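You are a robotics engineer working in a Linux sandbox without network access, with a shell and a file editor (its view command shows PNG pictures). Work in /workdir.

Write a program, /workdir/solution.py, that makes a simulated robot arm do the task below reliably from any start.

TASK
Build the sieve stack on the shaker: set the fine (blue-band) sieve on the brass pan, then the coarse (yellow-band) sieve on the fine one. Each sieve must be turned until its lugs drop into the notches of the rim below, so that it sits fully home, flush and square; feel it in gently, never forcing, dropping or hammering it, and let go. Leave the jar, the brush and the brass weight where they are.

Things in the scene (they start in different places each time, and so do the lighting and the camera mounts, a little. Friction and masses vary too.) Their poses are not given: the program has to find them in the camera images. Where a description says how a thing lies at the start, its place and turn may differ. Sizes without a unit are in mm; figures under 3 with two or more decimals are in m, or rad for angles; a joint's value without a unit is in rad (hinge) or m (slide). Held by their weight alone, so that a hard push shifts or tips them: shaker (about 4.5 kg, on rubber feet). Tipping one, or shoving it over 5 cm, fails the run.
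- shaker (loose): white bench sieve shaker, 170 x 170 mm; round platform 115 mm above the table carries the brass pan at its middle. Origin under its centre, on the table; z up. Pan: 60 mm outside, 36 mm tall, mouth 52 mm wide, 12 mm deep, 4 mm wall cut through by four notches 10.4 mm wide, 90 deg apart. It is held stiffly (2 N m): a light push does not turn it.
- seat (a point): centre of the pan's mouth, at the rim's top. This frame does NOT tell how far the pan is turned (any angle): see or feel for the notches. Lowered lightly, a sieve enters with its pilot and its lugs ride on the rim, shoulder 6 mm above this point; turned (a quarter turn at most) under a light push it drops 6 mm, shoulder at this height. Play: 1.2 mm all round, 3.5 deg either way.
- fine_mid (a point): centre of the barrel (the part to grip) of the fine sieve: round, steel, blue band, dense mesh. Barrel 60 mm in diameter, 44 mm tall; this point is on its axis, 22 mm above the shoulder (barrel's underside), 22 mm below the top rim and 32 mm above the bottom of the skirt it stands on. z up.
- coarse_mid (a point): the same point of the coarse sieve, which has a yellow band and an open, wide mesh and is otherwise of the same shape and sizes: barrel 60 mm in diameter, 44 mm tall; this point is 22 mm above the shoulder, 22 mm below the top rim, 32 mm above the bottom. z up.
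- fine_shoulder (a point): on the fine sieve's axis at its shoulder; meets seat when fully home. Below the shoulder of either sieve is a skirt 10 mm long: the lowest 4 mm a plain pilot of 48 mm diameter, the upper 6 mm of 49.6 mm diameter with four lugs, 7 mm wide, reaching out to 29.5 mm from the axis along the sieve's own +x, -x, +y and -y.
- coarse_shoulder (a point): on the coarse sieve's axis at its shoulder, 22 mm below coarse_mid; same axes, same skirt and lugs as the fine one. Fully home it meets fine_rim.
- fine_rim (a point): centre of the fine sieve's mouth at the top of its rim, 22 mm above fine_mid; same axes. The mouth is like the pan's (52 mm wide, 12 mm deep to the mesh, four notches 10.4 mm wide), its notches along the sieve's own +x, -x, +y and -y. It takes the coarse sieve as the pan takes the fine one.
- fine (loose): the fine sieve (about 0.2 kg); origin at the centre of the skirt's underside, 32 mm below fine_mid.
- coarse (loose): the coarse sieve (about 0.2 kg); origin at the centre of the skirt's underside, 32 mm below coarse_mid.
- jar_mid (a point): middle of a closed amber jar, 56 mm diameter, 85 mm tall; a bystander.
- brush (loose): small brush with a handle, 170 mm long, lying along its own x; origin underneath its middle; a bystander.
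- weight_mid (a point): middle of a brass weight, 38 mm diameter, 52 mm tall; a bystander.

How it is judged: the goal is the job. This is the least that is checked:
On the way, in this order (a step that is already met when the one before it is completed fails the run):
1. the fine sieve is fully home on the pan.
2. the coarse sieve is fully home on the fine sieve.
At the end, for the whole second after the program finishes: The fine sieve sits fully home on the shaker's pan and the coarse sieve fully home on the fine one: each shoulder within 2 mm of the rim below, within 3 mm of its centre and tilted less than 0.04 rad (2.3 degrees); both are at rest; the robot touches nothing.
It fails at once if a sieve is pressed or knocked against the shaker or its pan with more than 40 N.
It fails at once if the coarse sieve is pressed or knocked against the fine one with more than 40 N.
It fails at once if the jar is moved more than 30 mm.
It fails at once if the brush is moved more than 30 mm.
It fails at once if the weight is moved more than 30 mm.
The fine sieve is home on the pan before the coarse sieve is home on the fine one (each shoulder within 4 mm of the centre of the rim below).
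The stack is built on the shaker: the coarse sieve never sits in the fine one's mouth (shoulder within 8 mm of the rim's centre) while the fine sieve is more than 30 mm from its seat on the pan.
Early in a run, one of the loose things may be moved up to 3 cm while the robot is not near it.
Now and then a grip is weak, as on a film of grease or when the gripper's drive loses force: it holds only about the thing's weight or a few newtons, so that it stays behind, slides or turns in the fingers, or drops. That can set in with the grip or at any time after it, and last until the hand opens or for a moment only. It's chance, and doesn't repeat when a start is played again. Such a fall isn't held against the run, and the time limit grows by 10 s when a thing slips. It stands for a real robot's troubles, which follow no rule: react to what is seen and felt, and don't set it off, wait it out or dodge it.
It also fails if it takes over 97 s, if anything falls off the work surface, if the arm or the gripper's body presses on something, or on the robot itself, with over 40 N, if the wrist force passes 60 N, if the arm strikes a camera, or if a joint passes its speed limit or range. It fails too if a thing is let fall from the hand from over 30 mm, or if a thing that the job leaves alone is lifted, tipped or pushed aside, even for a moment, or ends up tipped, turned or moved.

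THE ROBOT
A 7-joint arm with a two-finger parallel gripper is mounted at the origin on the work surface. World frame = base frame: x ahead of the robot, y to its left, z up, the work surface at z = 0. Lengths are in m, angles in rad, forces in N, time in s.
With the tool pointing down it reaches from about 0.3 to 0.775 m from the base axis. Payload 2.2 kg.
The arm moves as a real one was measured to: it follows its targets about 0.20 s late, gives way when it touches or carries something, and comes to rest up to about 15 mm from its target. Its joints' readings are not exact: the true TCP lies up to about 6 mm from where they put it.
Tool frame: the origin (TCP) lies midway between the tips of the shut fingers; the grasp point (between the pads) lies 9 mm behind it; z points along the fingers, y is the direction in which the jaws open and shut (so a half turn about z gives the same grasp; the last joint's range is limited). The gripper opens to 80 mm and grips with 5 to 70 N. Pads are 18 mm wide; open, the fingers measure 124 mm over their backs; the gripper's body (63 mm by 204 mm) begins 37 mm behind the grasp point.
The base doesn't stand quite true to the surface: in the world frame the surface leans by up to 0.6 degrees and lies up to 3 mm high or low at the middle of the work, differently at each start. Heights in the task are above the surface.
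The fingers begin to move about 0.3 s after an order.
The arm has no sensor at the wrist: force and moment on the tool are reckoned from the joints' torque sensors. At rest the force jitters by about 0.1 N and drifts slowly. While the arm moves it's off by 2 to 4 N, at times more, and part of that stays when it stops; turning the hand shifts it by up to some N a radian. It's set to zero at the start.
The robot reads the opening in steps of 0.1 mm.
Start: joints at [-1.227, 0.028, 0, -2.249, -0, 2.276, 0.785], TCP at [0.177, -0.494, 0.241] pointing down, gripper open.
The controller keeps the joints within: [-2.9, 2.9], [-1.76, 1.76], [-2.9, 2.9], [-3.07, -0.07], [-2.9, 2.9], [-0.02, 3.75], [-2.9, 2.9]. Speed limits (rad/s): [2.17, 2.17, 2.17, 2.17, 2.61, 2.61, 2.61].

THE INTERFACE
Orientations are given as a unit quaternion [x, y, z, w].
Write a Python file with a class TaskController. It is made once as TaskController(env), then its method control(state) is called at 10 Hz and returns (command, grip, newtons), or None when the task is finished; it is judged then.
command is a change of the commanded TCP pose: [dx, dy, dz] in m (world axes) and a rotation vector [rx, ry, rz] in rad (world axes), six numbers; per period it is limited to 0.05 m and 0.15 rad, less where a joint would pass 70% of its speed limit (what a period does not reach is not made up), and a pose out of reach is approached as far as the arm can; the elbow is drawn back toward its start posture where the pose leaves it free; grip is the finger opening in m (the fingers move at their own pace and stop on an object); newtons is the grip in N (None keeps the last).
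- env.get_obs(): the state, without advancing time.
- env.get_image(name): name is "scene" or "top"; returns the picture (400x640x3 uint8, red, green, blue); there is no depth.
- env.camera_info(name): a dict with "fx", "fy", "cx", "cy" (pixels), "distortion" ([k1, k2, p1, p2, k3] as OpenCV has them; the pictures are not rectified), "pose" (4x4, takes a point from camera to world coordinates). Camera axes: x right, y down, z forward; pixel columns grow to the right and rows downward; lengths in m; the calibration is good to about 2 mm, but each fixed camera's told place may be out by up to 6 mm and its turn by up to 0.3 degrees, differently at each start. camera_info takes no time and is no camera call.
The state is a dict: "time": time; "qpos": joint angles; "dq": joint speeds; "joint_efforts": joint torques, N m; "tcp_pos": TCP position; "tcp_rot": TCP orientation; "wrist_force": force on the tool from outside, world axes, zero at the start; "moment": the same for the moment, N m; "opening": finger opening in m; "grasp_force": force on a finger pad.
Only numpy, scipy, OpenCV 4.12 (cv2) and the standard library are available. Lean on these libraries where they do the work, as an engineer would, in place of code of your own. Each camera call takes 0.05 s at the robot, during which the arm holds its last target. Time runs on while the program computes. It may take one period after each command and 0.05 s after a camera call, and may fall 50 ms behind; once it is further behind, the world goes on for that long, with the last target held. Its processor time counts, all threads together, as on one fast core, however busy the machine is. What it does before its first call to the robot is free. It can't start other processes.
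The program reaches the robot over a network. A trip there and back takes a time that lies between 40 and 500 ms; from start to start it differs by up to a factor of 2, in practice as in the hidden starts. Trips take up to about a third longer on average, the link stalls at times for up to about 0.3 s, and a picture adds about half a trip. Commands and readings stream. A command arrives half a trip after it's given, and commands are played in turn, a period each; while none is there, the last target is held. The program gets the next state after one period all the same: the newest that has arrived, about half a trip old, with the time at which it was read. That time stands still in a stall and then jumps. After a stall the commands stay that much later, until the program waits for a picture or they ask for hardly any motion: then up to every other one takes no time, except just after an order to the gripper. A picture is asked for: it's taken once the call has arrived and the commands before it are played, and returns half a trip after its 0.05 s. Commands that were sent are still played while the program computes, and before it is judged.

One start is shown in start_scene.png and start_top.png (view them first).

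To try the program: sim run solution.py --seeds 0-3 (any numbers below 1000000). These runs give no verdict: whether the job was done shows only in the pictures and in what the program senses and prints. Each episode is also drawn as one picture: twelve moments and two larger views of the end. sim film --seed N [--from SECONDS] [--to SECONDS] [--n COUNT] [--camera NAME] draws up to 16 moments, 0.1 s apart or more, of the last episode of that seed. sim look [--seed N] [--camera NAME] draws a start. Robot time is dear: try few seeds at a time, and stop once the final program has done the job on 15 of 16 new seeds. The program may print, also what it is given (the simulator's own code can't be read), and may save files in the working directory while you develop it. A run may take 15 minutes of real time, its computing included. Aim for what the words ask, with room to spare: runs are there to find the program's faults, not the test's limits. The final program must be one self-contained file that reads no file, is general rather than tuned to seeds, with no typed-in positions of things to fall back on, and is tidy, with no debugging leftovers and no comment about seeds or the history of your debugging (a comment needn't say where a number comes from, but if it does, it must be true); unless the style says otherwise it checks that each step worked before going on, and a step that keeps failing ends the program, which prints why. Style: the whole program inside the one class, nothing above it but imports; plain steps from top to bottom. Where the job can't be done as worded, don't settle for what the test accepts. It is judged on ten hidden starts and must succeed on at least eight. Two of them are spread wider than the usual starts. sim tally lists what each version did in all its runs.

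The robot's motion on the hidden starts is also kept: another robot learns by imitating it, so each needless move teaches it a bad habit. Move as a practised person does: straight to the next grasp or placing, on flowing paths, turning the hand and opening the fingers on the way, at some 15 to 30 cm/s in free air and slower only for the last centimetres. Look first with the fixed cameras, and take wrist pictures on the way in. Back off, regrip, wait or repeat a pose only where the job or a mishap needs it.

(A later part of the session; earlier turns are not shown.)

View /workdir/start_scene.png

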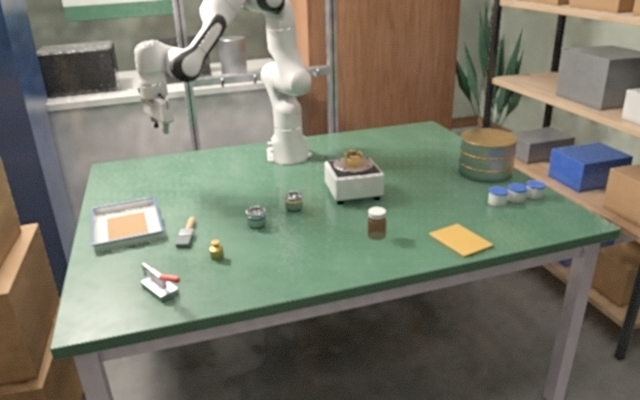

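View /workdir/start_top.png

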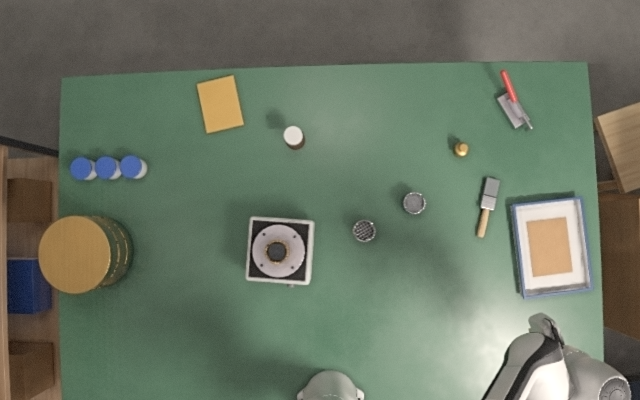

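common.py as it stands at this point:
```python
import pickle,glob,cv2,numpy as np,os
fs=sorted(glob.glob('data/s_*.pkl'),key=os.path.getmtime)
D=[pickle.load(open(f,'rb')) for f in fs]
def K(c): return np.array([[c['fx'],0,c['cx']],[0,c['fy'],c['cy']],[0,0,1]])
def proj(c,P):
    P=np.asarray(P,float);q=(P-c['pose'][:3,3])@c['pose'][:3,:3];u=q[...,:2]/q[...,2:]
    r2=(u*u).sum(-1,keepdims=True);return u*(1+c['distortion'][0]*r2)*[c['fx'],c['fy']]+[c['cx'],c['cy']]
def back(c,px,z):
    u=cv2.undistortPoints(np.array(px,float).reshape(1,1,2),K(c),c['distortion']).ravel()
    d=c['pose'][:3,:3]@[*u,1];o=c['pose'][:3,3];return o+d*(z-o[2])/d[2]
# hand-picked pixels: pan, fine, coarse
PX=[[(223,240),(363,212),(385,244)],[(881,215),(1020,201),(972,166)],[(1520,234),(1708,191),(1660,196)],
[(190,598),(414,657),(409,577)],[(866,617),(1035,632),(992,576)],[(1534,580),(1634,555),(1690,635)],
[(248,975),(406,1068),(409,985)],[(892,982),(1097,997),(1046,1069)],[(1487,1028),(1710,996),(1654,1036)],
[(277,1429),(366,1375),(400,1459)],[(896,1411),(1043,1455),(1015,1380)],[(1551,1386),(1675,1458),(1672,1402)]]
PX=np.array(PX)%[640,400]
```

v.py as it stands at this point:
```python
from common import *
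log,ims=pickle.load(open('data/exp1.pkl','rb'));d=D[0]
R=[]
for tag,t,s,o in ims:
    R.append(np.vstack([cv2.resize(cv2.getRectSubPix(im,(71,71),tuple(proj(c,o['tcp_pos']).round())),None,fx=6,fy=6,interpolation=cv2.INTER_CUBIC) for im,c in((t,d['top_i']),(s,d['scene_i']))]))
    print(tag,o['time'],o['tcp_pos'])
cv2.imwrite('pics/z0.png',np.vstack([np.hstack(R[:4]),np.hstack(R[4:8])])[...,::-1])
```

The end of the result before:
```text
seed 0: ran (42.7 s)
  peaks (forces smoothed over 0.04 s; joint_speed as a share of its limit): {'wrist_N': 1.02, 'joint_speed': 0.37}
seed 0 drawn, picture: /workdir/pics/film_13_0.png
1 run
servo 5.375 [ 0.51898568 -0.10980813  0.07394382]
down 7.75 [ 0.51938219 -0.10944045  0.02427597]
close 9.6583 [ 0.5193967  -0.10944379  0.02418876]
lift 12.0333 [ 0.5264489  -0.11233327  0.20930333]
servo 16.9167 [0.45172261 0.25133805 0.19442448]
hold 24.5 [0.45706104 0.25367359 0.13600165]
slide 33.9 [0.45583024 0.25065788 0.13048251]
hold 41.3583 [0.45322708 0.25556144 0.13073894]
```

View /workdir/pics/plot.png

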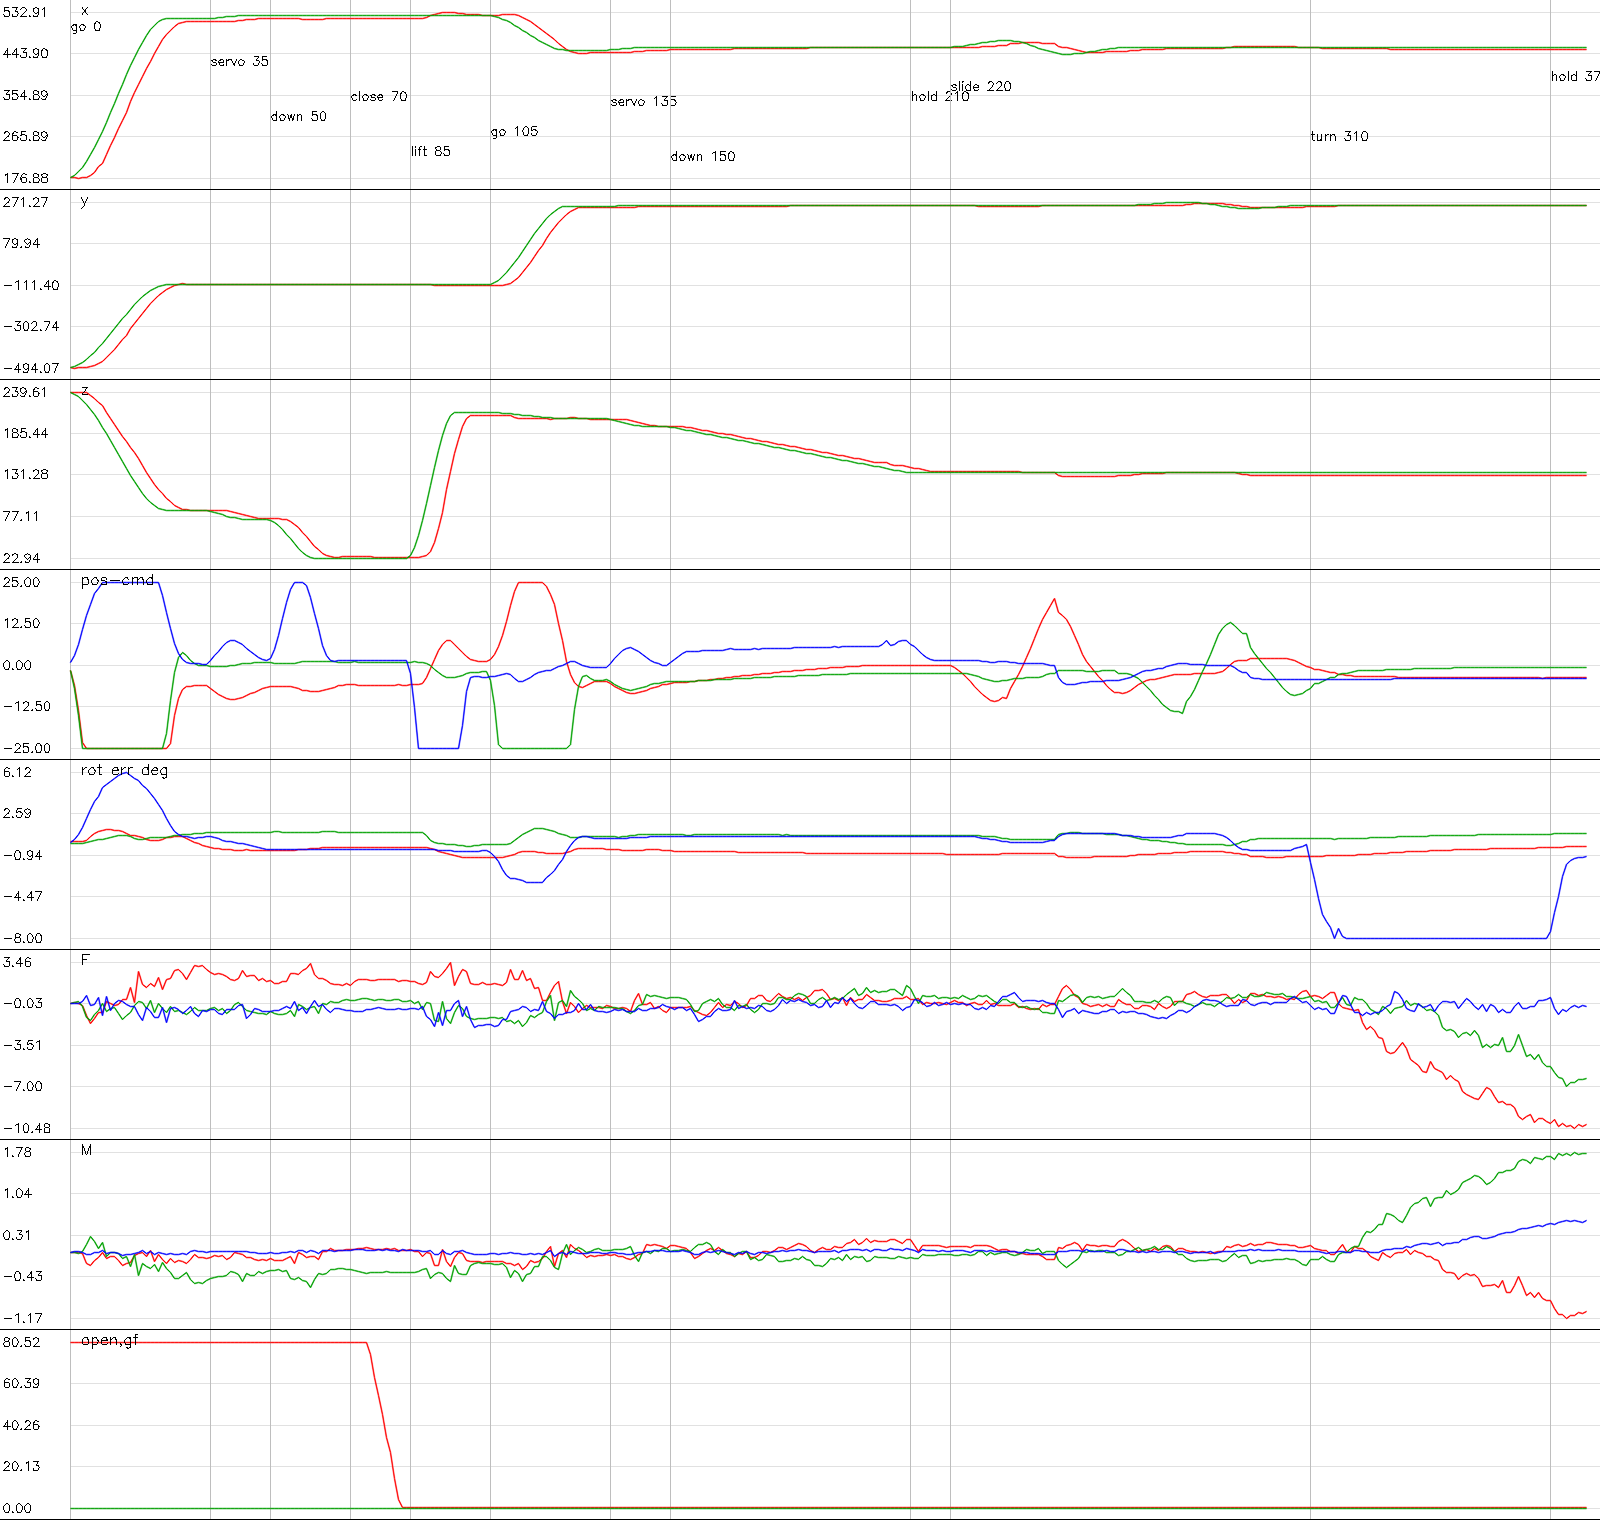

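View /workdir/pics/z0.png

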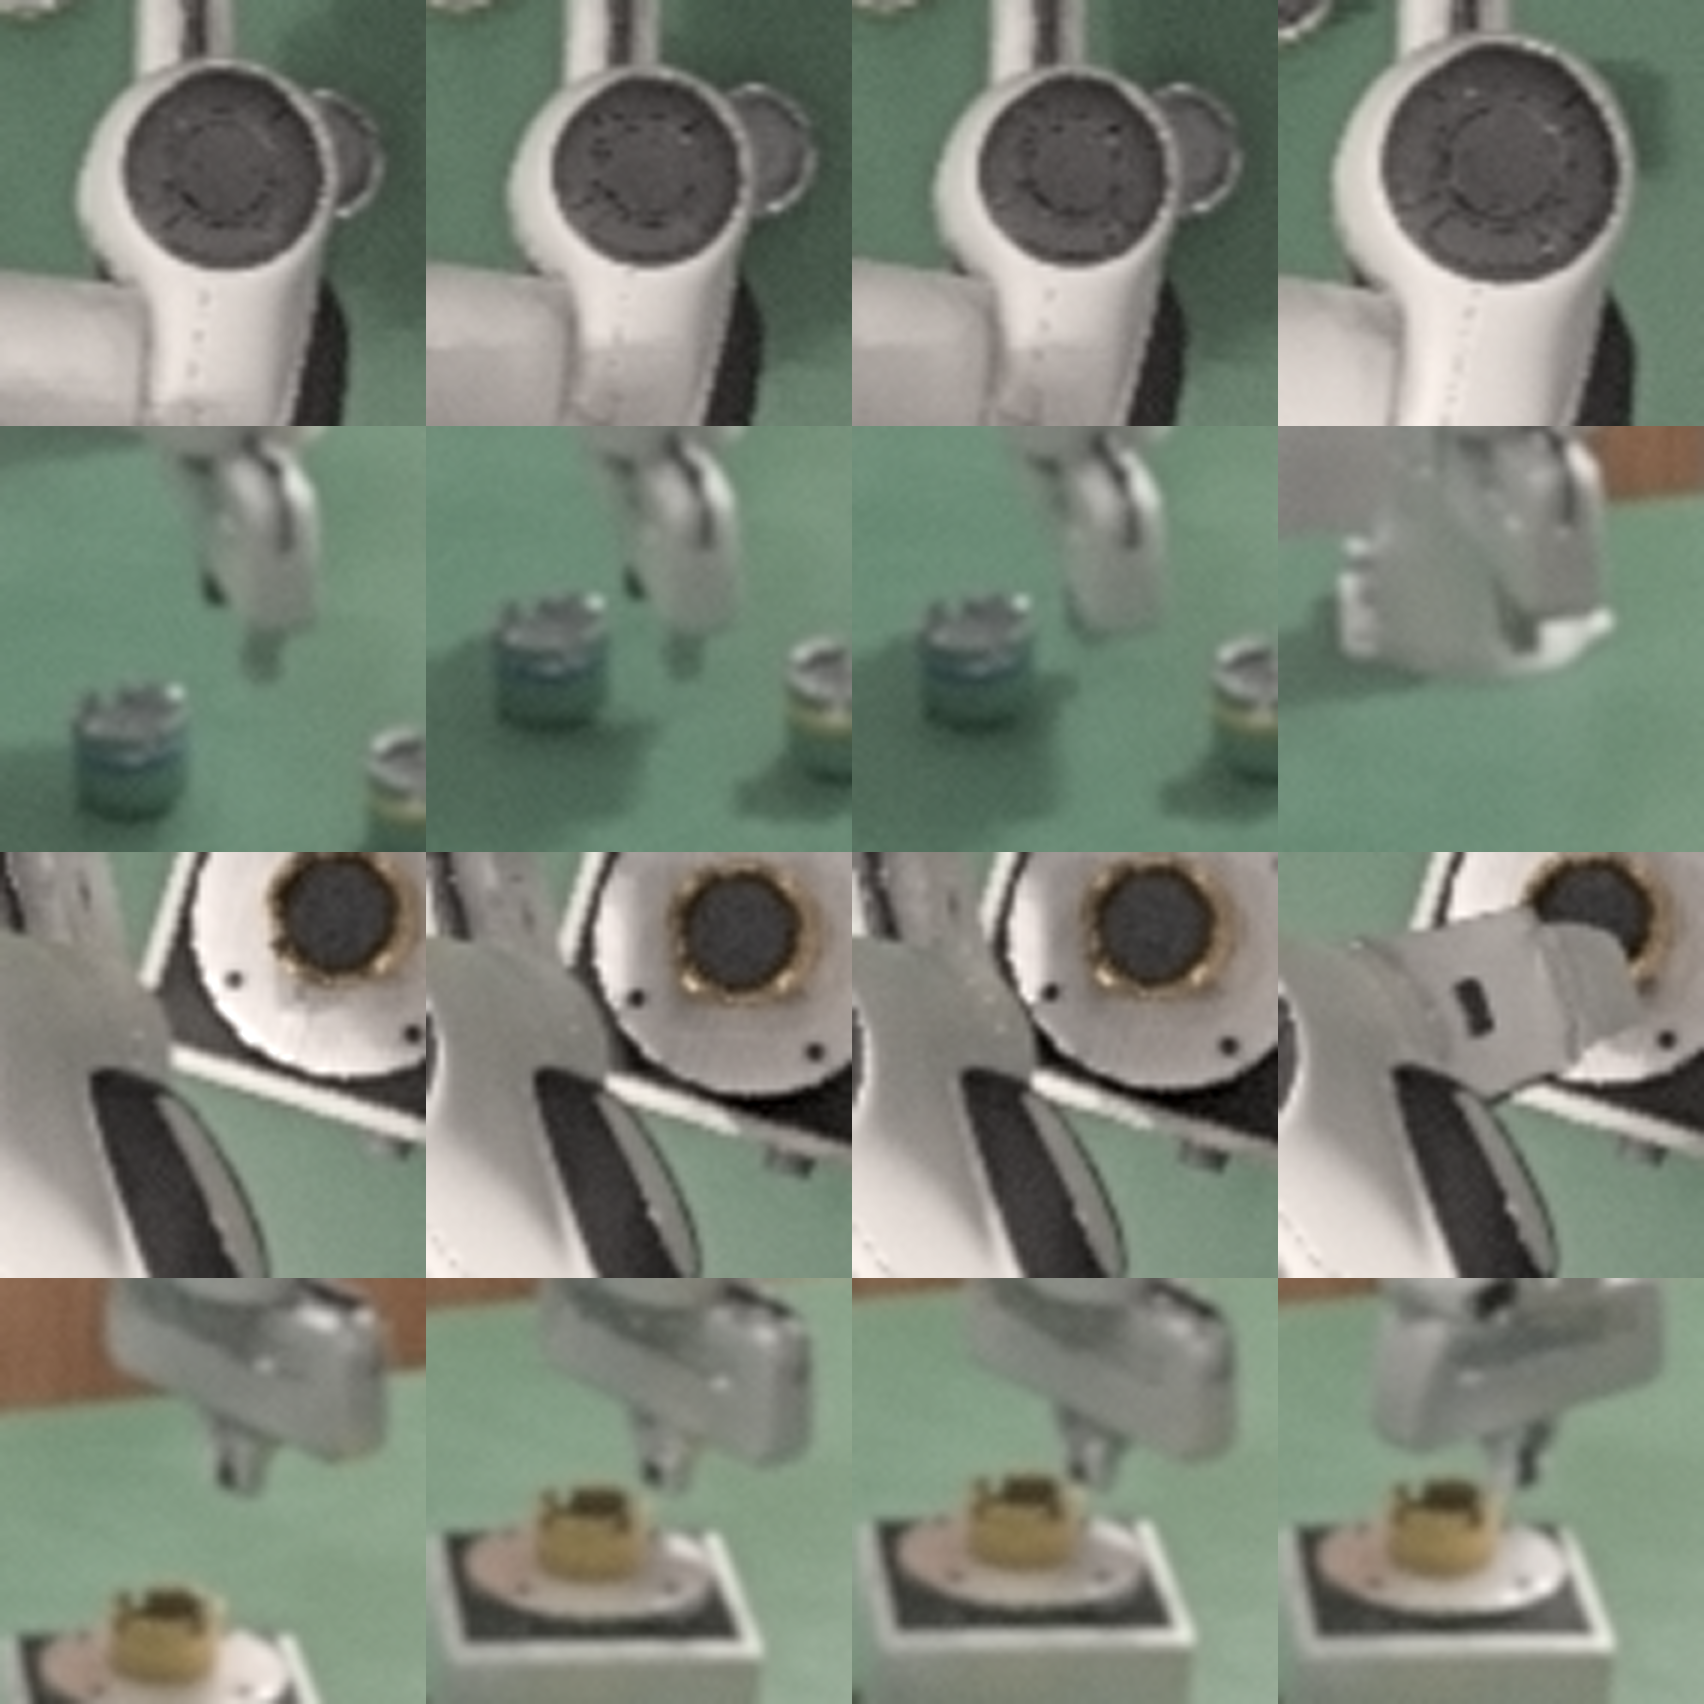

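```bash
cd /workdir; python3 -c "
from common import *
print(fs)"; cp data/exp1.pkl data/exp0.pkl; sim run exp1.py --seeds 1; python3 pl.py data/exp1.pkl 50; python3 v.py
```

View /workdir/pics/plot.png

View /workdir/pics/z0.png

```text
['data/s_0.470020.pkl', 'data/s_0.477226.pkl', 'data/s_0.471322.pkl', 'data/s_0.469691.pkl', 'data/s_0.468051.pkl', 'data/s_0.468692.pkl', 'data/s_0.495860.pkl', 'data/s_0.450428.pkl', 'data/s_0.505634.pkl', 'data/s_0.478435.pkl', 'data/s_0.505017.pkl', 'data/s_0.461501.pkl']
seed 1: ran (39.23 s)
  peaks (forces smoothed over 0.04 s; joint_speed as a share of its limit): {'wrist_N': 20.0, 'joint_speed': 0.36}
seed 1 drawn, picture: /workdir/pics/film_14_1.png
1 run
servo 5.3 [ 0.51870631 -0.10981215  0.07438898]
down 7.6083 [ 0.51914712 -0.10945742  0.02460642]
close 9.4083 [ 0.51938209 -0.10951659  0.02461474]
lift 11.725 [ 0.52519336 -0.11207819  0.20578665]
servo 16.5667 [0.45161448 0.25119292 0.19468113]
hold 21.2667 [0.4576099  0.25449866 0.1752511 ]
slide 30.6083 [0.45679998 0.25719134 0.17234356]
hold 37.9083 [0.44921488 0.24245829 0.17316836]
```

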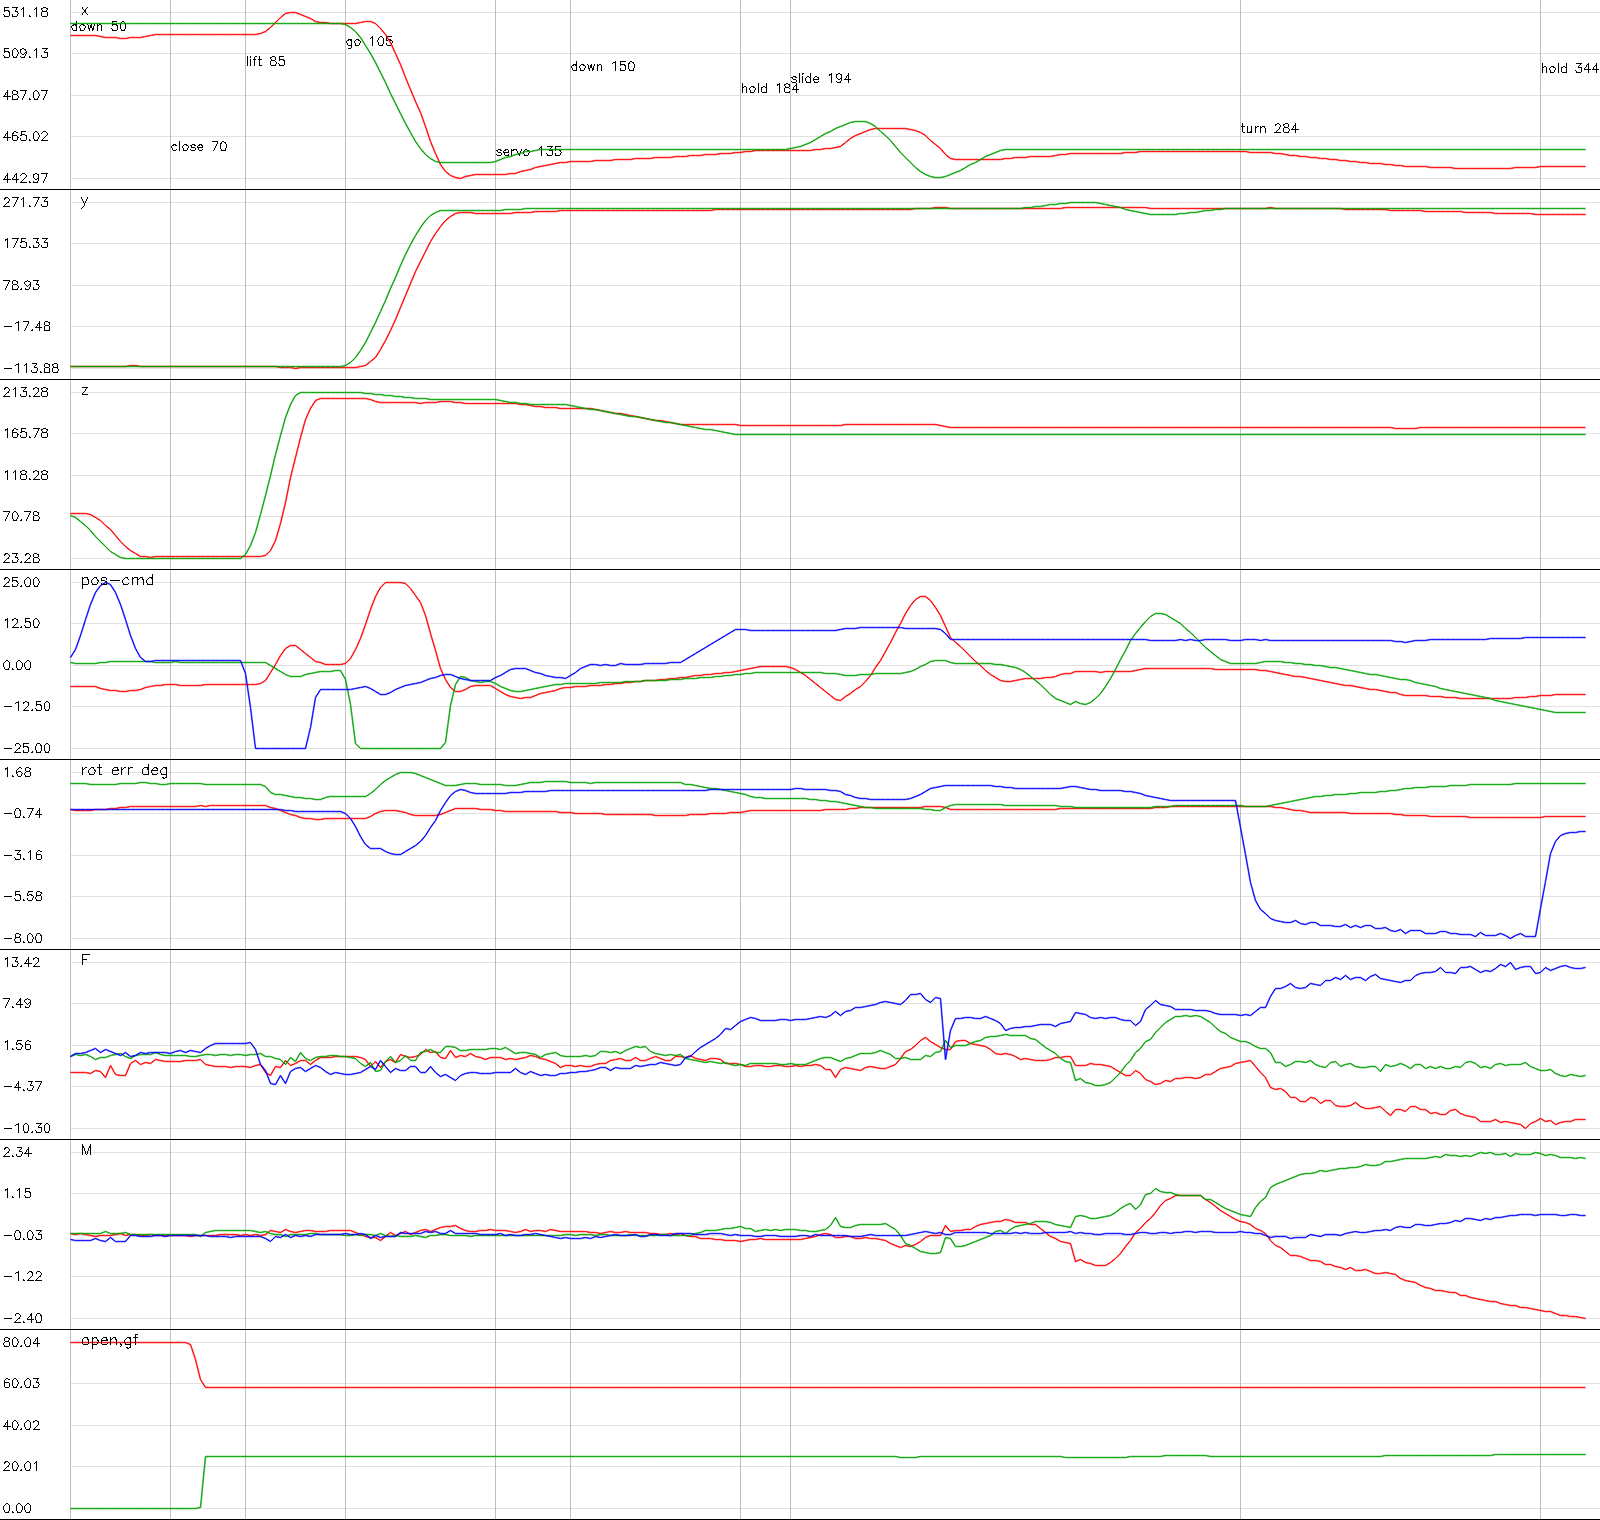

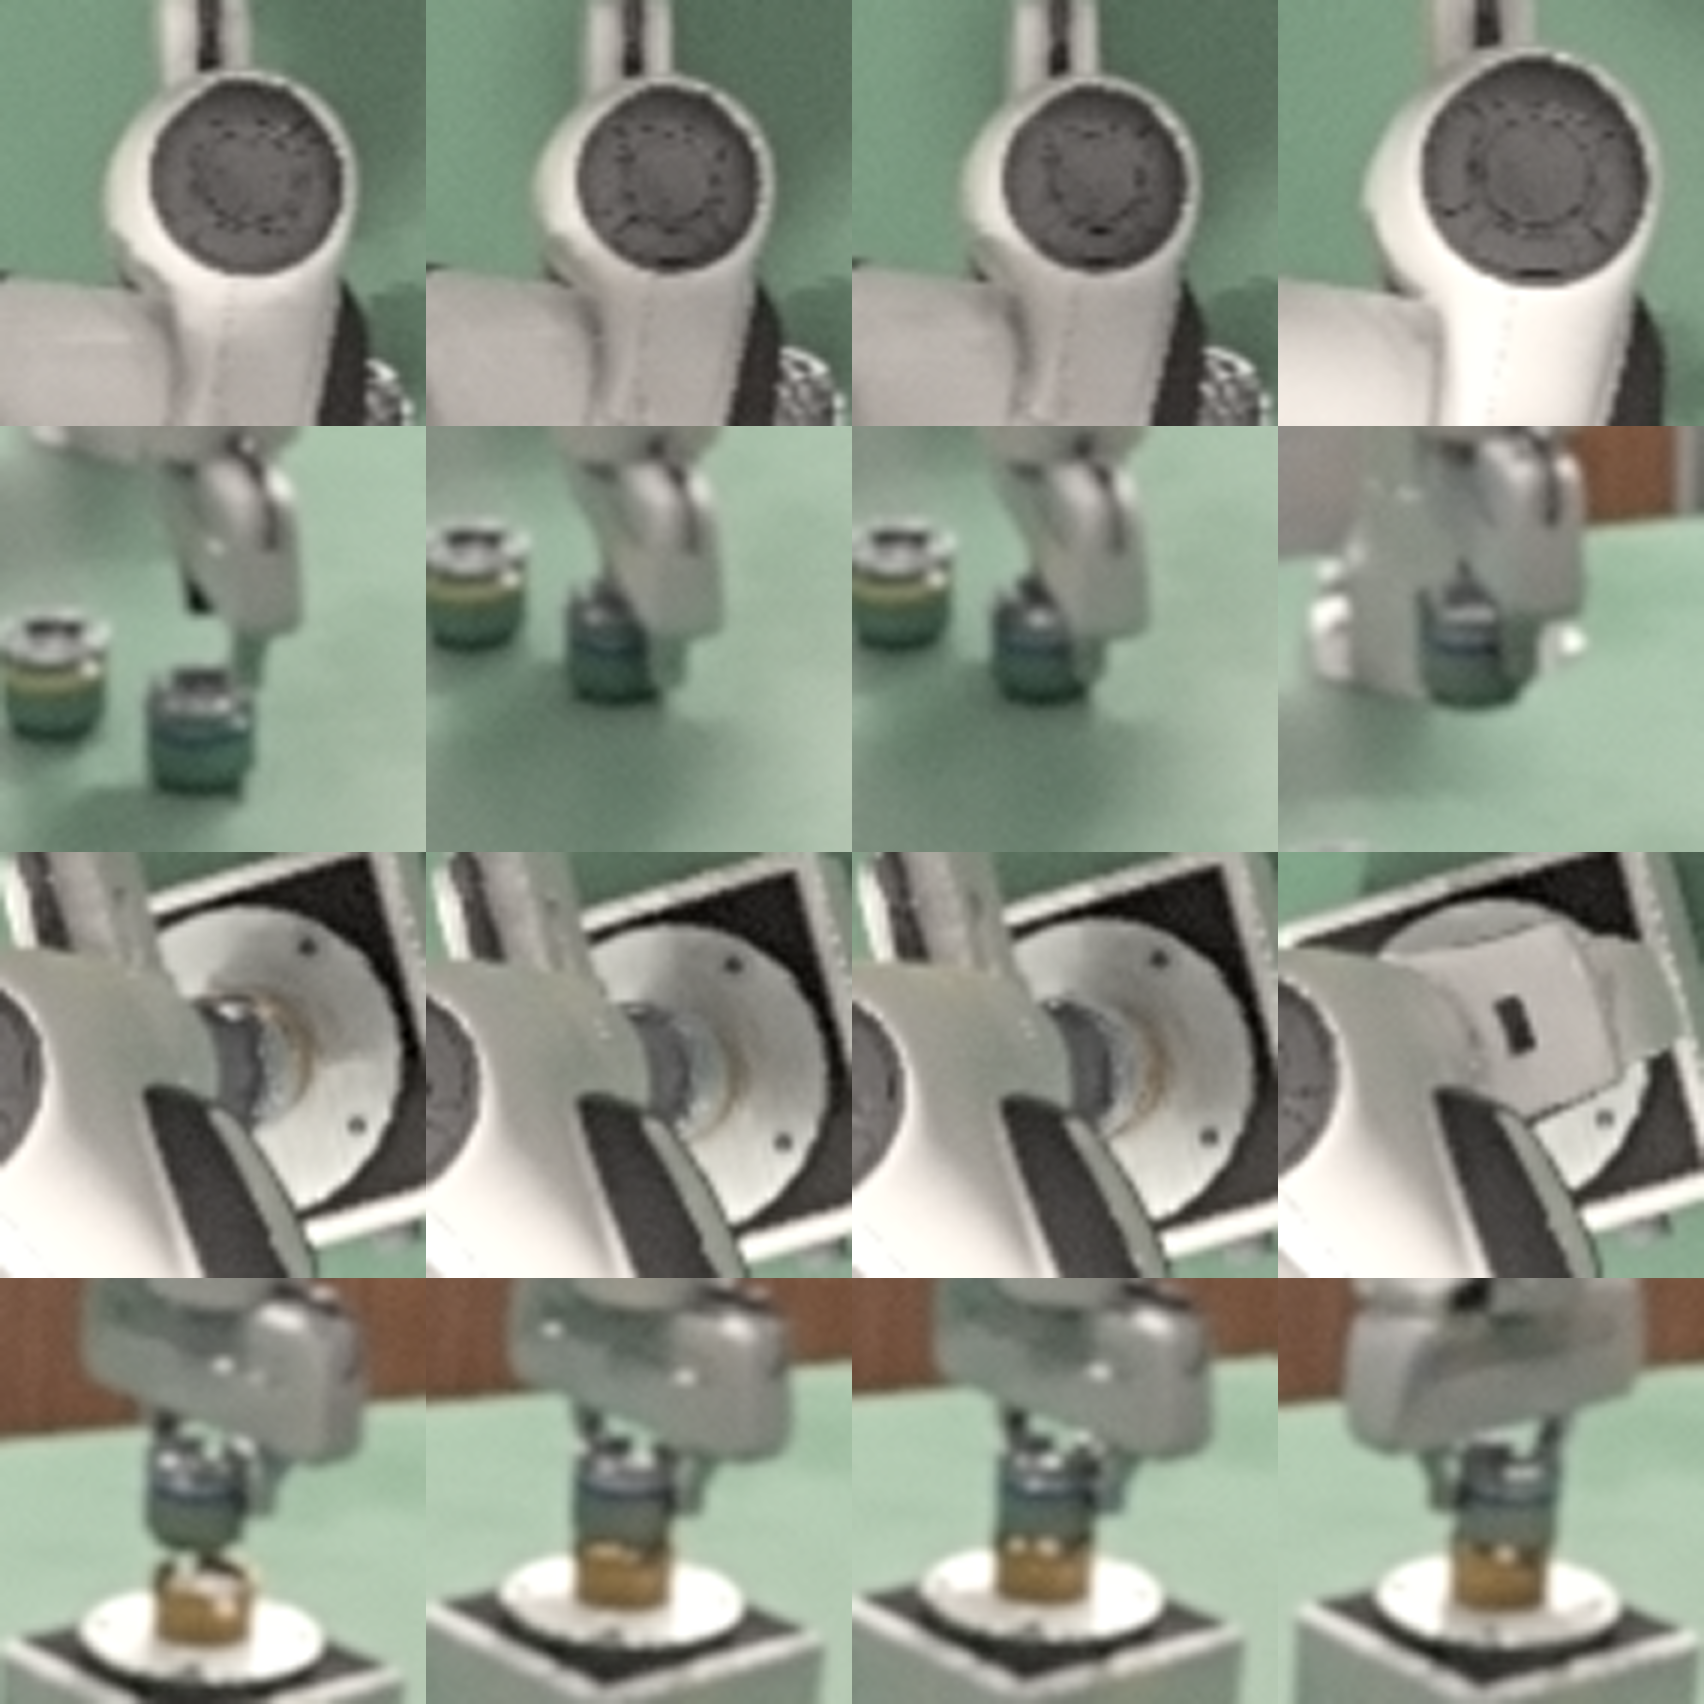

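```bash
cd /workdir; cat > kin.py <<'E'
import numpy as np
from scipy.spatial.transform import Rotation as Ro
def fk(q):
    T=np.eye(4);o=[];z=[]
    for a,d,al,t in zip((0,0,0,.0825,-.0825,0,.088),(.333,0,.316,0,.384,0,0),np.array((0,-1,1,1,-1,1,1))*np.pi/2,q):
        ca,sa,c,s=np.cos(al),np.sin(al),np.cos(t),np.sin(t)
        T=T@np.array([[c,-s,0,a],[s*ca,c*ca,-sa,-d*sa],[s*sa,c*sa,ca,d*ca],[0,0,0,1]]);o.append(T[:3,3]);z.append(T[:3,2])
    p=T[:3,3]+T[:3,2]*.2194;z=np.array(z)
    return p,Ro.from_matrix(T[:3,:3])*Ro.from_euler('z',-np.pi/4),np.r_[np.cross(z,p-np.array(o)).T,z.T]
E
cat > v.py <<'E'
from kin import *
import pickle
np.set_printoptions(precision=1,suppress=True,linewidth=200)
for f in('exp0','exp1'):
  log,_=pickle.load(open(f'data/{f}.pkl','rb'))
  l=log[100];p,R,J=fk(l['qpos']);print((p-l['tcp_pos'])*1e3,(R*Ro.from_quat(l['tcp_rot']).inv()).as_rotvec()*1e3)
  q0=np.array([-1.227,0.028,0,-2.249,0,2.276,0.785]);p0,R0,_=fk(q0);dp=p0-log[0]['tcp_pos'];dR=Ro.from_quat(log[0]['tcp_rot']).inv()*R0;print(dp*1e3,p0*1e3)
  q=q0.copy();Q=[]
  for l in log:
    for k in range(4):
        p,R,J=fk(q);q=q+np.linalg.pinv(J)@np.r_[l['p']+dp-p,(Ro.from_quat(l['R'])*dR*R.inv()).as_rotvec()]+(np.eye(7)-np.linalg.pinv(J)@J)@(q0-q)*.05*(k==0)
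    Q.append(q)
  for i in range(4,330 if f=='exp0' else 190,6): print(i,log[i]['tag'],(Q[i-4]-log[i]['qpos'])*1e3,log[i]['dq']*1e3,round(log[i]['qpos'][2],3))
print([l['opening'] for l in log[70:90]])
print(np.diff([l['time'] for l in log[:110]]).round(2).tolist())
np.set_printoptions(precision=2)
for l in log[165:196:2]: print(l['tcp_pos']*1e3,l['wrist_force'],l['moment'])
E
python3 v.py
```

```text
[ 0.  -0.  -0.2] [-0.  0.  0.]
[ 0. -0.  1.] [ 176.9 -494.1  240.7]
4 go [ 0.4 -6.4  0.3 -5.5 -0.1  6.9  4.2] [ 29.5  -1.5  31.6 -44.9  -0.3   1.   53.1] 0.002
10 go [ -5.8 -43.    4.5 -40.1   3.4  23.   13.3] [ 268.6  -74.7  233.7 -317.4    0.1  241.9  647. ] 0.085
16 go [-41.   -2.3  36.2 -13.2  -9.7  26.3  20.8] [418.2 165.7 242.  -57.9 -20.1 240.7 907.4] 0.245
22 go [-65.6  37.1  58.2  29.3 -58.   10.   54.6] [ 424.3  362.8   -4.   288.2 -175.2   46.9  708.4] 0.3
28 go [-55.9  19.5  50.   18.7 -65.3   7.1  57.2] [ 113.4   58.3 -102.3   62.5    0.3    0.8   22.8] 0.243
34 go [-54.2  10.5  53.1  10.  -32.3  10.4  33.5] [ 74.   -0.4 -69.2   3.6   0.3   0.3  -0.3] 0.195
40 servo [-58.7  15.9  56.4  13.6 -27.7  12.   20.6] [ 71.9  30.2 -61.4  19.3  25.1  16.7   0. ] 0.157
46 servo [-59.6  15.3  56.4  14.4 -29.3  11.7  13.5] [ 51.6  33.  -47.3  23.9  24.1   9.7  -0.9] 0.124
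52 down [-64.3  12.3  60.4  11.6 -30.8  12.4   9.2] [ 2.5  0.2 -3.8  0.4  2.7  0.8 -2.6] 0.096
58 down [-55.5  17.3  50.8  17.  -32.7  12.   10.5] [ 39.4 143.  -41.6  19.1   2.5 123.7  -2.2] 0.077
64 down [-31.8  13.1  28.   14.9 -22.1  13.7   3.6] [ 23.7  62.3 -22.6  27.6  17.1  33.1 -13. ] 0.056
70 close [-11.1   8.7   9.9  10.    1.3  14.6 -13. ] [ 15.7  -0.2 -13.5  -0.3  17.4   0.2 -11.5] 0.046
76 close [  3.3   8.1  -2.6   9.6  17.6  15.4 -24.5] [ 13.4  -0.3 -11.    0.3  13.6  -0.3 -10. ] 0.039
82 close [ 13.7   7.8 -11.6   9.4  29.6  15.7 -32.9] [ 9.2 -0.2 -8.9 -0.1 11.2  0.7 -7.2] 0.033
88 lift [ 20.8   7.7 -17.8   8.2  37.4  15.9 -38.4] [ 2.  -1.4 -0.  18.9  6.7 -0.3 -7.4] 0.028
94 lift [  3.7 -32.1  -1.5 -26.9  25.   -7.9 -28.9] [   9.5 -560.3   -0.3    0.7   33.  -549.1  -22.9] 0.028
100 lift [-90.   -9.9  90.3   2.8  11.7 -20.7 -19.9] [  3.3 -33.3   0.   -0.5   2.  -41.4  -1. ] 0.028
106 go [-174.5   -7.7  175.     2.8   -0.6  -17.5  -11. ] [ 0.1 -0.2 -0.9  0.5  0.6 -0.2 -0. ] 0.026
112 go [-252.1  -33.   252.1  -25.4   -6.1   -2.4   18. ] [ 194.3  -97.3  140.9 -151.1    9.7    0.3  151.2] 0.044
118 go [-334.4  -37.7  332.2  -35.6   22.2   24.4    1.1] [334.1 -63.5 227.  -86.7   7.9  25.7 350. ] 0.163
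124 go [-432.1   15.5  427.     9.5  -22.4   12.9   26.6] [263.4  38.4  61.9  58.6   0.3  -0.4 213.7] 0.263
130 go [-479.1   28.4  482.6   14.9  -62.5    5.2   55.5] [ 69.6   6.2 -87.3   8.1  -0.8  -0.    0.1] 0.252
136 servo [-530.3   28.3  534.8   14.   -63.2    5.2   56.1] [ 70.9   0.2 -72.7   0.3  -0.5   0.3  -0.2] 0.204
142 servo [-565.3   38.8  570.3   15.9  -89.6    8.6   76.5] [ 59.5  50.6 -57.2  25.    0.5  25.2  -0.6] 0.165
148 servo [-579.3   41.9  584.8   15.  -110.5    7.7   92.5] [ 47.2  13.1 -46.   11.    0.4   2.1  -0.4] 0.135
154 down [-593.    40.7  598.5   13.3 -110.9    8.2   92.8] [ 29.8  16.7 -28.8   0.2   0.2  15.8   1.1] 0.109
160 down [-598.    40.6  602.7    9.8 -122.6    9.6  101. ] [ 30.3  21.5 -29.5  -0.8  -0.5  20.   -0.9] 0.09
166 down [-598.7   40.   602.5    6.6 -133.8   10.4  108.9] [ 23.8  22.3 -24.2  -0.3  -0.9  21.6  -0.8] 0.074
172 down [-594.9   39.3  597.6    3.7 -144.4   11.2  116.3] [ 18.8  21.  -18.5   0.7   0.5  22.4   0.9] 0.061
178 down [-587.8   38.5  589.4    1.1 -154.5   11.8  123.3] [ 15.2  22.8 -14.5   0.5  -0.8  22.5   1. ] 0.051
184 down [-578.2   37.5  578.5   -1.2 -164.2   12.3  130. ] [ 12.2  22.9 -12.2   0.6   0.9  21.5   0.7] 0.043
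190 down [-566.5   36.5  565.4   -3.2 -173.3   12.8  136.4] [10.  22.5 -9.7 -0.9 -0.9 22.1 -0.9] 0.036
196 down [-553.4   35.4  550.9   -5.  -181.9   13.1  142.4] [ 8.  21.9 -7.5  0.5 -0.5 23.   0.2] 0.031
202 down [-539.    34.5  535.    -5.6 -190.    12.8  148. ] [ 6.3 21.  -6.5 -2.9  0.5 23.1  0.1] 0.027
208 down [-522.8   37.7  517.3   -5.8 -197.6   16.2  153.3] [ 4.4 16.2 -5.4 -4.3 -0.5 20.3  0.3] 0.024
214 hold [-507.5   34.6  500.8   -5.2 -202.3   13.4  156.5] [ 6.3 19.2 -6.9 -0.6 -0.5 18.9  0.2] 0.022
220 slide [-498.7   30.8  492.3   -5.4 -196.9   12.   152.7] [ 2.3 -0.1 -3.3  0.4 -0.1  1.8 -0.3] 0.019
226 slide [-492.4   33.1  486.1   -0.7 -195.1   10.1  149.9] [-0.3  1.1 -6.4  1.4 -0.3  3.3 -0.7] 0.017
232 slide [-484.2   45.1  477.7   19.5 -200.1   -1.3  145.4] [-0.6 24.4 -9.5 35.5  0.1 -0.6  0.4] 0.011
238 slide [-475.1   42.9  468.3   20.  -200.8   -7.2  140.8] [-0.5  8.4 -1.5  9.8  0.2 -1.2 -0.2] 0.008
244 slide [-473.1   18.6  471.5  -13.4 -187.8    6.   141.9] [ 21.2   0.3  -0.1 -15.1  -0.2   0.5  -0.8] 0.008
250 slide [-490.5  -10.9  489.2  -37.7 -171.5   15.4  144.8] [ 19.2 -42.7   0.8 -65.2  -0.2  21.2  16.8] 0.008
256 slide [-505.7    3.8  499.2  -19.8 -173.4   10.2  141.7] [-0.4 -0.3 -1.1  0.4  0.3  2.7  0.6] 0.008
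262 slide [-509.    22.1  497.6    4.9 -184.8   -1.   141.5] [-0.1 -0.  -9.6  6.7  1.3 -0.2 -0.1] 0.006
268 slide [-506.7   33.4  495.    14.4 -189.9   -7.2  139.8] [-0.2  1.1 -5.3  9.4 -0.4  1.6  0.4] 0.002
274 slide [-495.3   40.   493.2   19.7 -193.3  -10.8  150.7] [ 1.7  1.  -0.6  9.9  0.8 -0.2  1.2] 0.002
280 slide [-488.7   44.3  489.6   24.  -198.4  -16.5  161.8] [17.  16.1  1.7 19.3  0.3  1.2 18.3] 0.002
286 slide [-490.1   37.5  484.5   16.3 -194.6  -15.1  152.9] [-0.3 -0.5 -0.5  1.1 -0.4  0.1  1.2] 0.002
292 slide [-504.1   16.   490.5   -9.  -180.    -3.4  116.2] [-30.7   1.4 -12.9 -22.    0.4  -1.   -0.1] -0.007
298 slide [-514.1    3.2  497.6  -19.3 -172.9    3.5  104.1] [-5.8  0.  -0.6 -4.4  0.7  0.9 -7.1] -0.01
304 slide [-510.    10.5  503.   -10.1 -179.8   -0.3  118.2] [ 0.8  0.3  4.4  0.6  0.5  0.  -0.6] -0.01
310 turn [-501.6   21.1  498.2    4.  -187.4   -5.9  137.1] [11.   0.1  5.7  0.2  0.5  0.3  0.2] -0.004
316 turn [-511.3   24.5  504.     6.4 -193.8   -7.4   96.8] [  -0.2   -0.7   11.2   -0.5    0.6   -0.5 -221.4] 0.001
322 turn [-529.8   27.5  517.9    6.5 -204.2   -8.1   98.8] [ -21.1    0.3   21.8   -0.2   -0.5   -0.6 -273.6] 0.008
328 turn [-537.    30.7  525.1    6.6 -214.4   -8.9  106.9] [ -19.3    0.2   19.5    0.2    0.1    0.4 -278.9] 0.021
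[-0.  -0.  -0.2] [0. 0. 0.]
[ 0. -0.  1.] [ 176.9 -494.1  240.7]
4 go [-0.5 -6.4 -0.6 -4.3 -0.1  6.9  2.4] [ 39.6  -0.6  42.  -56.8   0.5  -0.6  90. ] 0.003
10 go [-20.6 -39.1  -7.9 -23.2   3.4  10.  -21.6] [ 270.8  -65.8  236.1 -306.2   -0.1  245.5  663.9] 0.098
16 go [-58.7 -10.   26.4 -11.5  -7.8  16.5 -17.6] [425.  204.4 223.  -19.1 -75.2 231.3 930. ] 0.255
22 go [-79.7  25.2  58.9  19.6 -52.4   8.6  31.8] [ 423.3  356.7  -19.2  290.9 -160.2   37.7  669.9] 0.299
28 go [-59.4  17.8  53.3  16.9 -65.3   7.1  56.7] [ 96.5  41.2 -98.2  46.9   0.3   0.6   7.1] 0.24
34 go [-56.6  10.5  55.3   9.9 -32.4  10.3  33.5] [ 72.1   0.6 -68.4   3.    3.2   1.4  -1.2] 0.193
40 servo [-61.6  14.5  59.   12.7 -28.7  11.2  20.6] [ 70.6  36.7 -61.6  22.8  24.9  18.5  -0.7] 0.155
46 servo [-62.2  13.7  58.8  13.1 -30.4  11.3  13.2] [ 49.3  25.9 -44.7  18.7  24.8   7.2   0.4] 0.122
52 down [-65.1  12.5  61.1  11.8 -31.1  12.3   9.4] [ 10.3   1.8 -11.2  -0.1   8.8   5.6  -6.4] 0.096
58 down [-57.1  13.3  52.4  16.4 -33.1   8.6  10.7] [ 38.5 142.7 -41.2  19.5   4.1 121.5  -2.2] 0.076
64 down [-33.1  11.3  29.2  14.1 -23.2  12.7   4.4] [ 21.7  50.2 -20.8  24.9  18.2  24.6 -12.7] 0.055
70 close [-12.4   8.7  11.   10.   -0.   14.6 -12. ] [ 16.   -0.2 -13.2   0.3  16.9  -0.4 -12.5] 0.046
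76 close [  2.5   8.1  -1.9   9.6  16.7  15.3 -23.8] [ 12.5   0.7 -10.9  -0.6  14.9  13.  -12. ] 0.039
82 close [ 12.9   7.7 -10.9   9.2  28.5  15.4 -32.4] [ 9.3  0.8 -9.2  0.8 10.6  0.4 -8.3] 0.033
88 lift [ 20.1   7.6 -17.2   8.5  36.3  15.5 -37.8] [ 2.1  0.4 -1.4  6.8 10.5 -0.5 -9.8] 0.028
94 lift [  2.7 -25.3  -0.7 -25.3  23.6   2.2 -27.9] [   9.1 -560.7   -0.1    5.7   32.5 -553.1  -20.6] 0.028
100 lift [-91.  -15.7  91.2   4.5  11.4 -22.7 -19.8] [  1.9 -26.7   0.5  -1.6   2.  -36.7  -1.3] 0.028
106 go [-175.4  -13.9  175.9    4.6   -0.8  -19.6  -11. ] [-0.6  0.8  0.2  1.2  0.6  0.  -0.3] 0.027
112 go [-257.7  -36.9  249.6  -19.7   -6.1   -4.5   14.1] [ 204.2 -107.7  151.2 -160.     6.9    0.4  173.9] 0.047
118 go [-349.2  -42.   323.8  -30.3   22.1   20.7  -13.7] [336.5 -44.5 223.6 -67.4   3.9  26.3 354.8] 0.173
124 go [-437.3    8.7  426.7   11.   -22.6   10.2   23.1] [257.6  43.7  55.8  63.4  -0.4   0.6 207. ] 0.264
130 go [-482.1   22.2  486.1   17.3  -62.9    2.6   55.6] [ 70.6   4.  -87.8   5.2  -0.3  -1.3   0.5] 0.249
136 servo [-532.5   22.3  537.    16.5  -63.6    2.5   56.1] [ 69.9   0.3 -71.1   0.2  -0.1  -0.2   0.3] 0.202
142 servo [-567.2   31.5  572.4   18.   -86.7    5.2   74. ] [ 60.6  43.4 -56.5  34.2   0.7   3.3  -0.7] 0.165
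148 servo [-582.5   34.8  588.6   17.2 -104.5    5.3   87.7] [ 44.3  10.6 -44.8   9.8   0.6  -0.2   0. ] 0.135
154 down [-598.    33.9  604.    15.8 -105.8    5.4   88.7] [ 33.1  19.  -32.3   1.8   0.1  18.2  -0.2] 0.109
160 down [-603.1   34.2  608.5   12.1 -117.6    7.4   97. ] [ 29.2  21.  -30.3  -0.1   0.6  20.4  -0.5] 0.091
166 down [-605.5   33.   610.     8.7 -128.9    7.5  104.9] [ 23.7  22.2 -23.9  -0.1  -1.5  20.3   0.1] 0.074
172 down [-602.2   32.4  605.8    5.6 -139.6    8.4  112.4] [ 18.7  20.5 -19.6  -1.7  -0.7  22.8   0.3] 0.061
178 down [-595.9   42.3  597.9    2.8 -149.8   14.3  119.5] [ 15.1   3.3 -14.8  -0.9   0.2  12.2   1. ] 0.051
184 hold [-586.9   52.2  587.     0.3 -159.5   19.9  126.3] [ 12.4   4.6 -12.    0.2  -0.4  13.4   0.8] 0.043
[0.08004, 0.08004, 0.08004, 0.08004, 0.07884000000000001, 0.07152, 0.0618, 0.05808, 0.05808, 0.05808, 0.05808, 0.05808, 0.05808, 0.05808, 0.05808, 0.05808, 0.05808, 0.05808, 0.05808, 0.05808]
[0.08, 0.08, 0.1, 0.1, 0.12, 0.09, 0.1, 0.09, 0.12, 0.1, 0.09, 0.1, 0.1, 0.1, 0.1, 0.1, 0.09, 0.12, 0.09, 0.09, 0.09, 0.12, 0.1, 0.11, 0.1, 0.1, 0.09, 0.1, 0.11, 0.09, 0.1, 0.11, 0.09, 0.1, 0.11, 0.1, 0.07, 0.12, 0.11, 0.09, 0.1, 0.1, 0.11, 0.07, 0.12, 0.11, 0.1, 0.08, 0.12, 0.09, 0.42, 0.11, 0.09, 0.11, 0.09, 0.1, 0.1, 0.1, 0.11, 0.1, 0.1, 0.09, 0.1, 0.11, 0.1, 0.09, 0.1, 0.1, 0.11, 0.1, 0.4, 0.12, 0.09, 0.11, 0.09, 0.1, 0.1, 0.1, 0.1, 0.1, 0.09, 0.12, 0.09, 0.11, 0.09, 0.4, 0.1, 0.1, 0.09, 0.11, 0.1, 0.1, 0.1, 0.11, 0.09, 0.1, 0.11, 0.09, 0.11, 0.08, 0.11, 0.11, 0.1, 0.1, 0.09, 0.42, 0.11, 0.09, 0.1]
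[453.41 251.95 183.13] [-0.69  1.28 -1.42] [ 0.04 -0.03 -0.07]
[453.67 252.06 181.22] [-0.12  0.39 -1.28] [ 0.01 -0.04 -0.01]
[453.92 252.19 179.32] [-0.67  0.11 -1.14] [-0.02 -0.03 -0.04]
[454.15 252.31 177.54] [-0.07  0.07 -1.36] [-0.01 -0.05  0.01]
[454.57 252.56 176.32] [-0.2  -0.34 -0.27] [-0.06 -0.04  0.01]
[454.95 252.75 176.2 ] [-0.33 -0.72  0.58] [-0.09  0.01 -0.01]
[455.26 252.95 176.07] [-0.61 -0.92  1.67] [-0.12  0.09 -0.01]
[455.6  253.19 175.92] [-0.32 -0.95  2.51] [-0.16  0.09  0.01]
[455.96 253.49 175.73] [-1.04 -0.96  3.89] [-0.19  0.16 -0.03]
[456.33 253.78 175.56] [-1.12 -1.3   4.35] [-0.19  0.17 -0.03]
[456.85 254.17 175.36] [-1.49 -1.43  5.21] [-0.18  0.16 -0.06]
[457.46 254.45 175.27] [-1.33 -1.07  5.31] [-0.17  0.07 -0.06]
[457.62 254.48 175.27] [-1.46 -1.08  5.09] [-0.15  0.11 -0.06]
[457.62 254.48 175.26] [-1.33 -1.09  5.02] [-0.16  0.11 -0.06]
[457.61 254.49 175.26] [-1.5  -1.18  5.14] [-0.17  0.11 -0.07]
[457.62 254.49 175.25] [-1.4  -1.27  5.14] [-0.15  0.11 -0.08]
```

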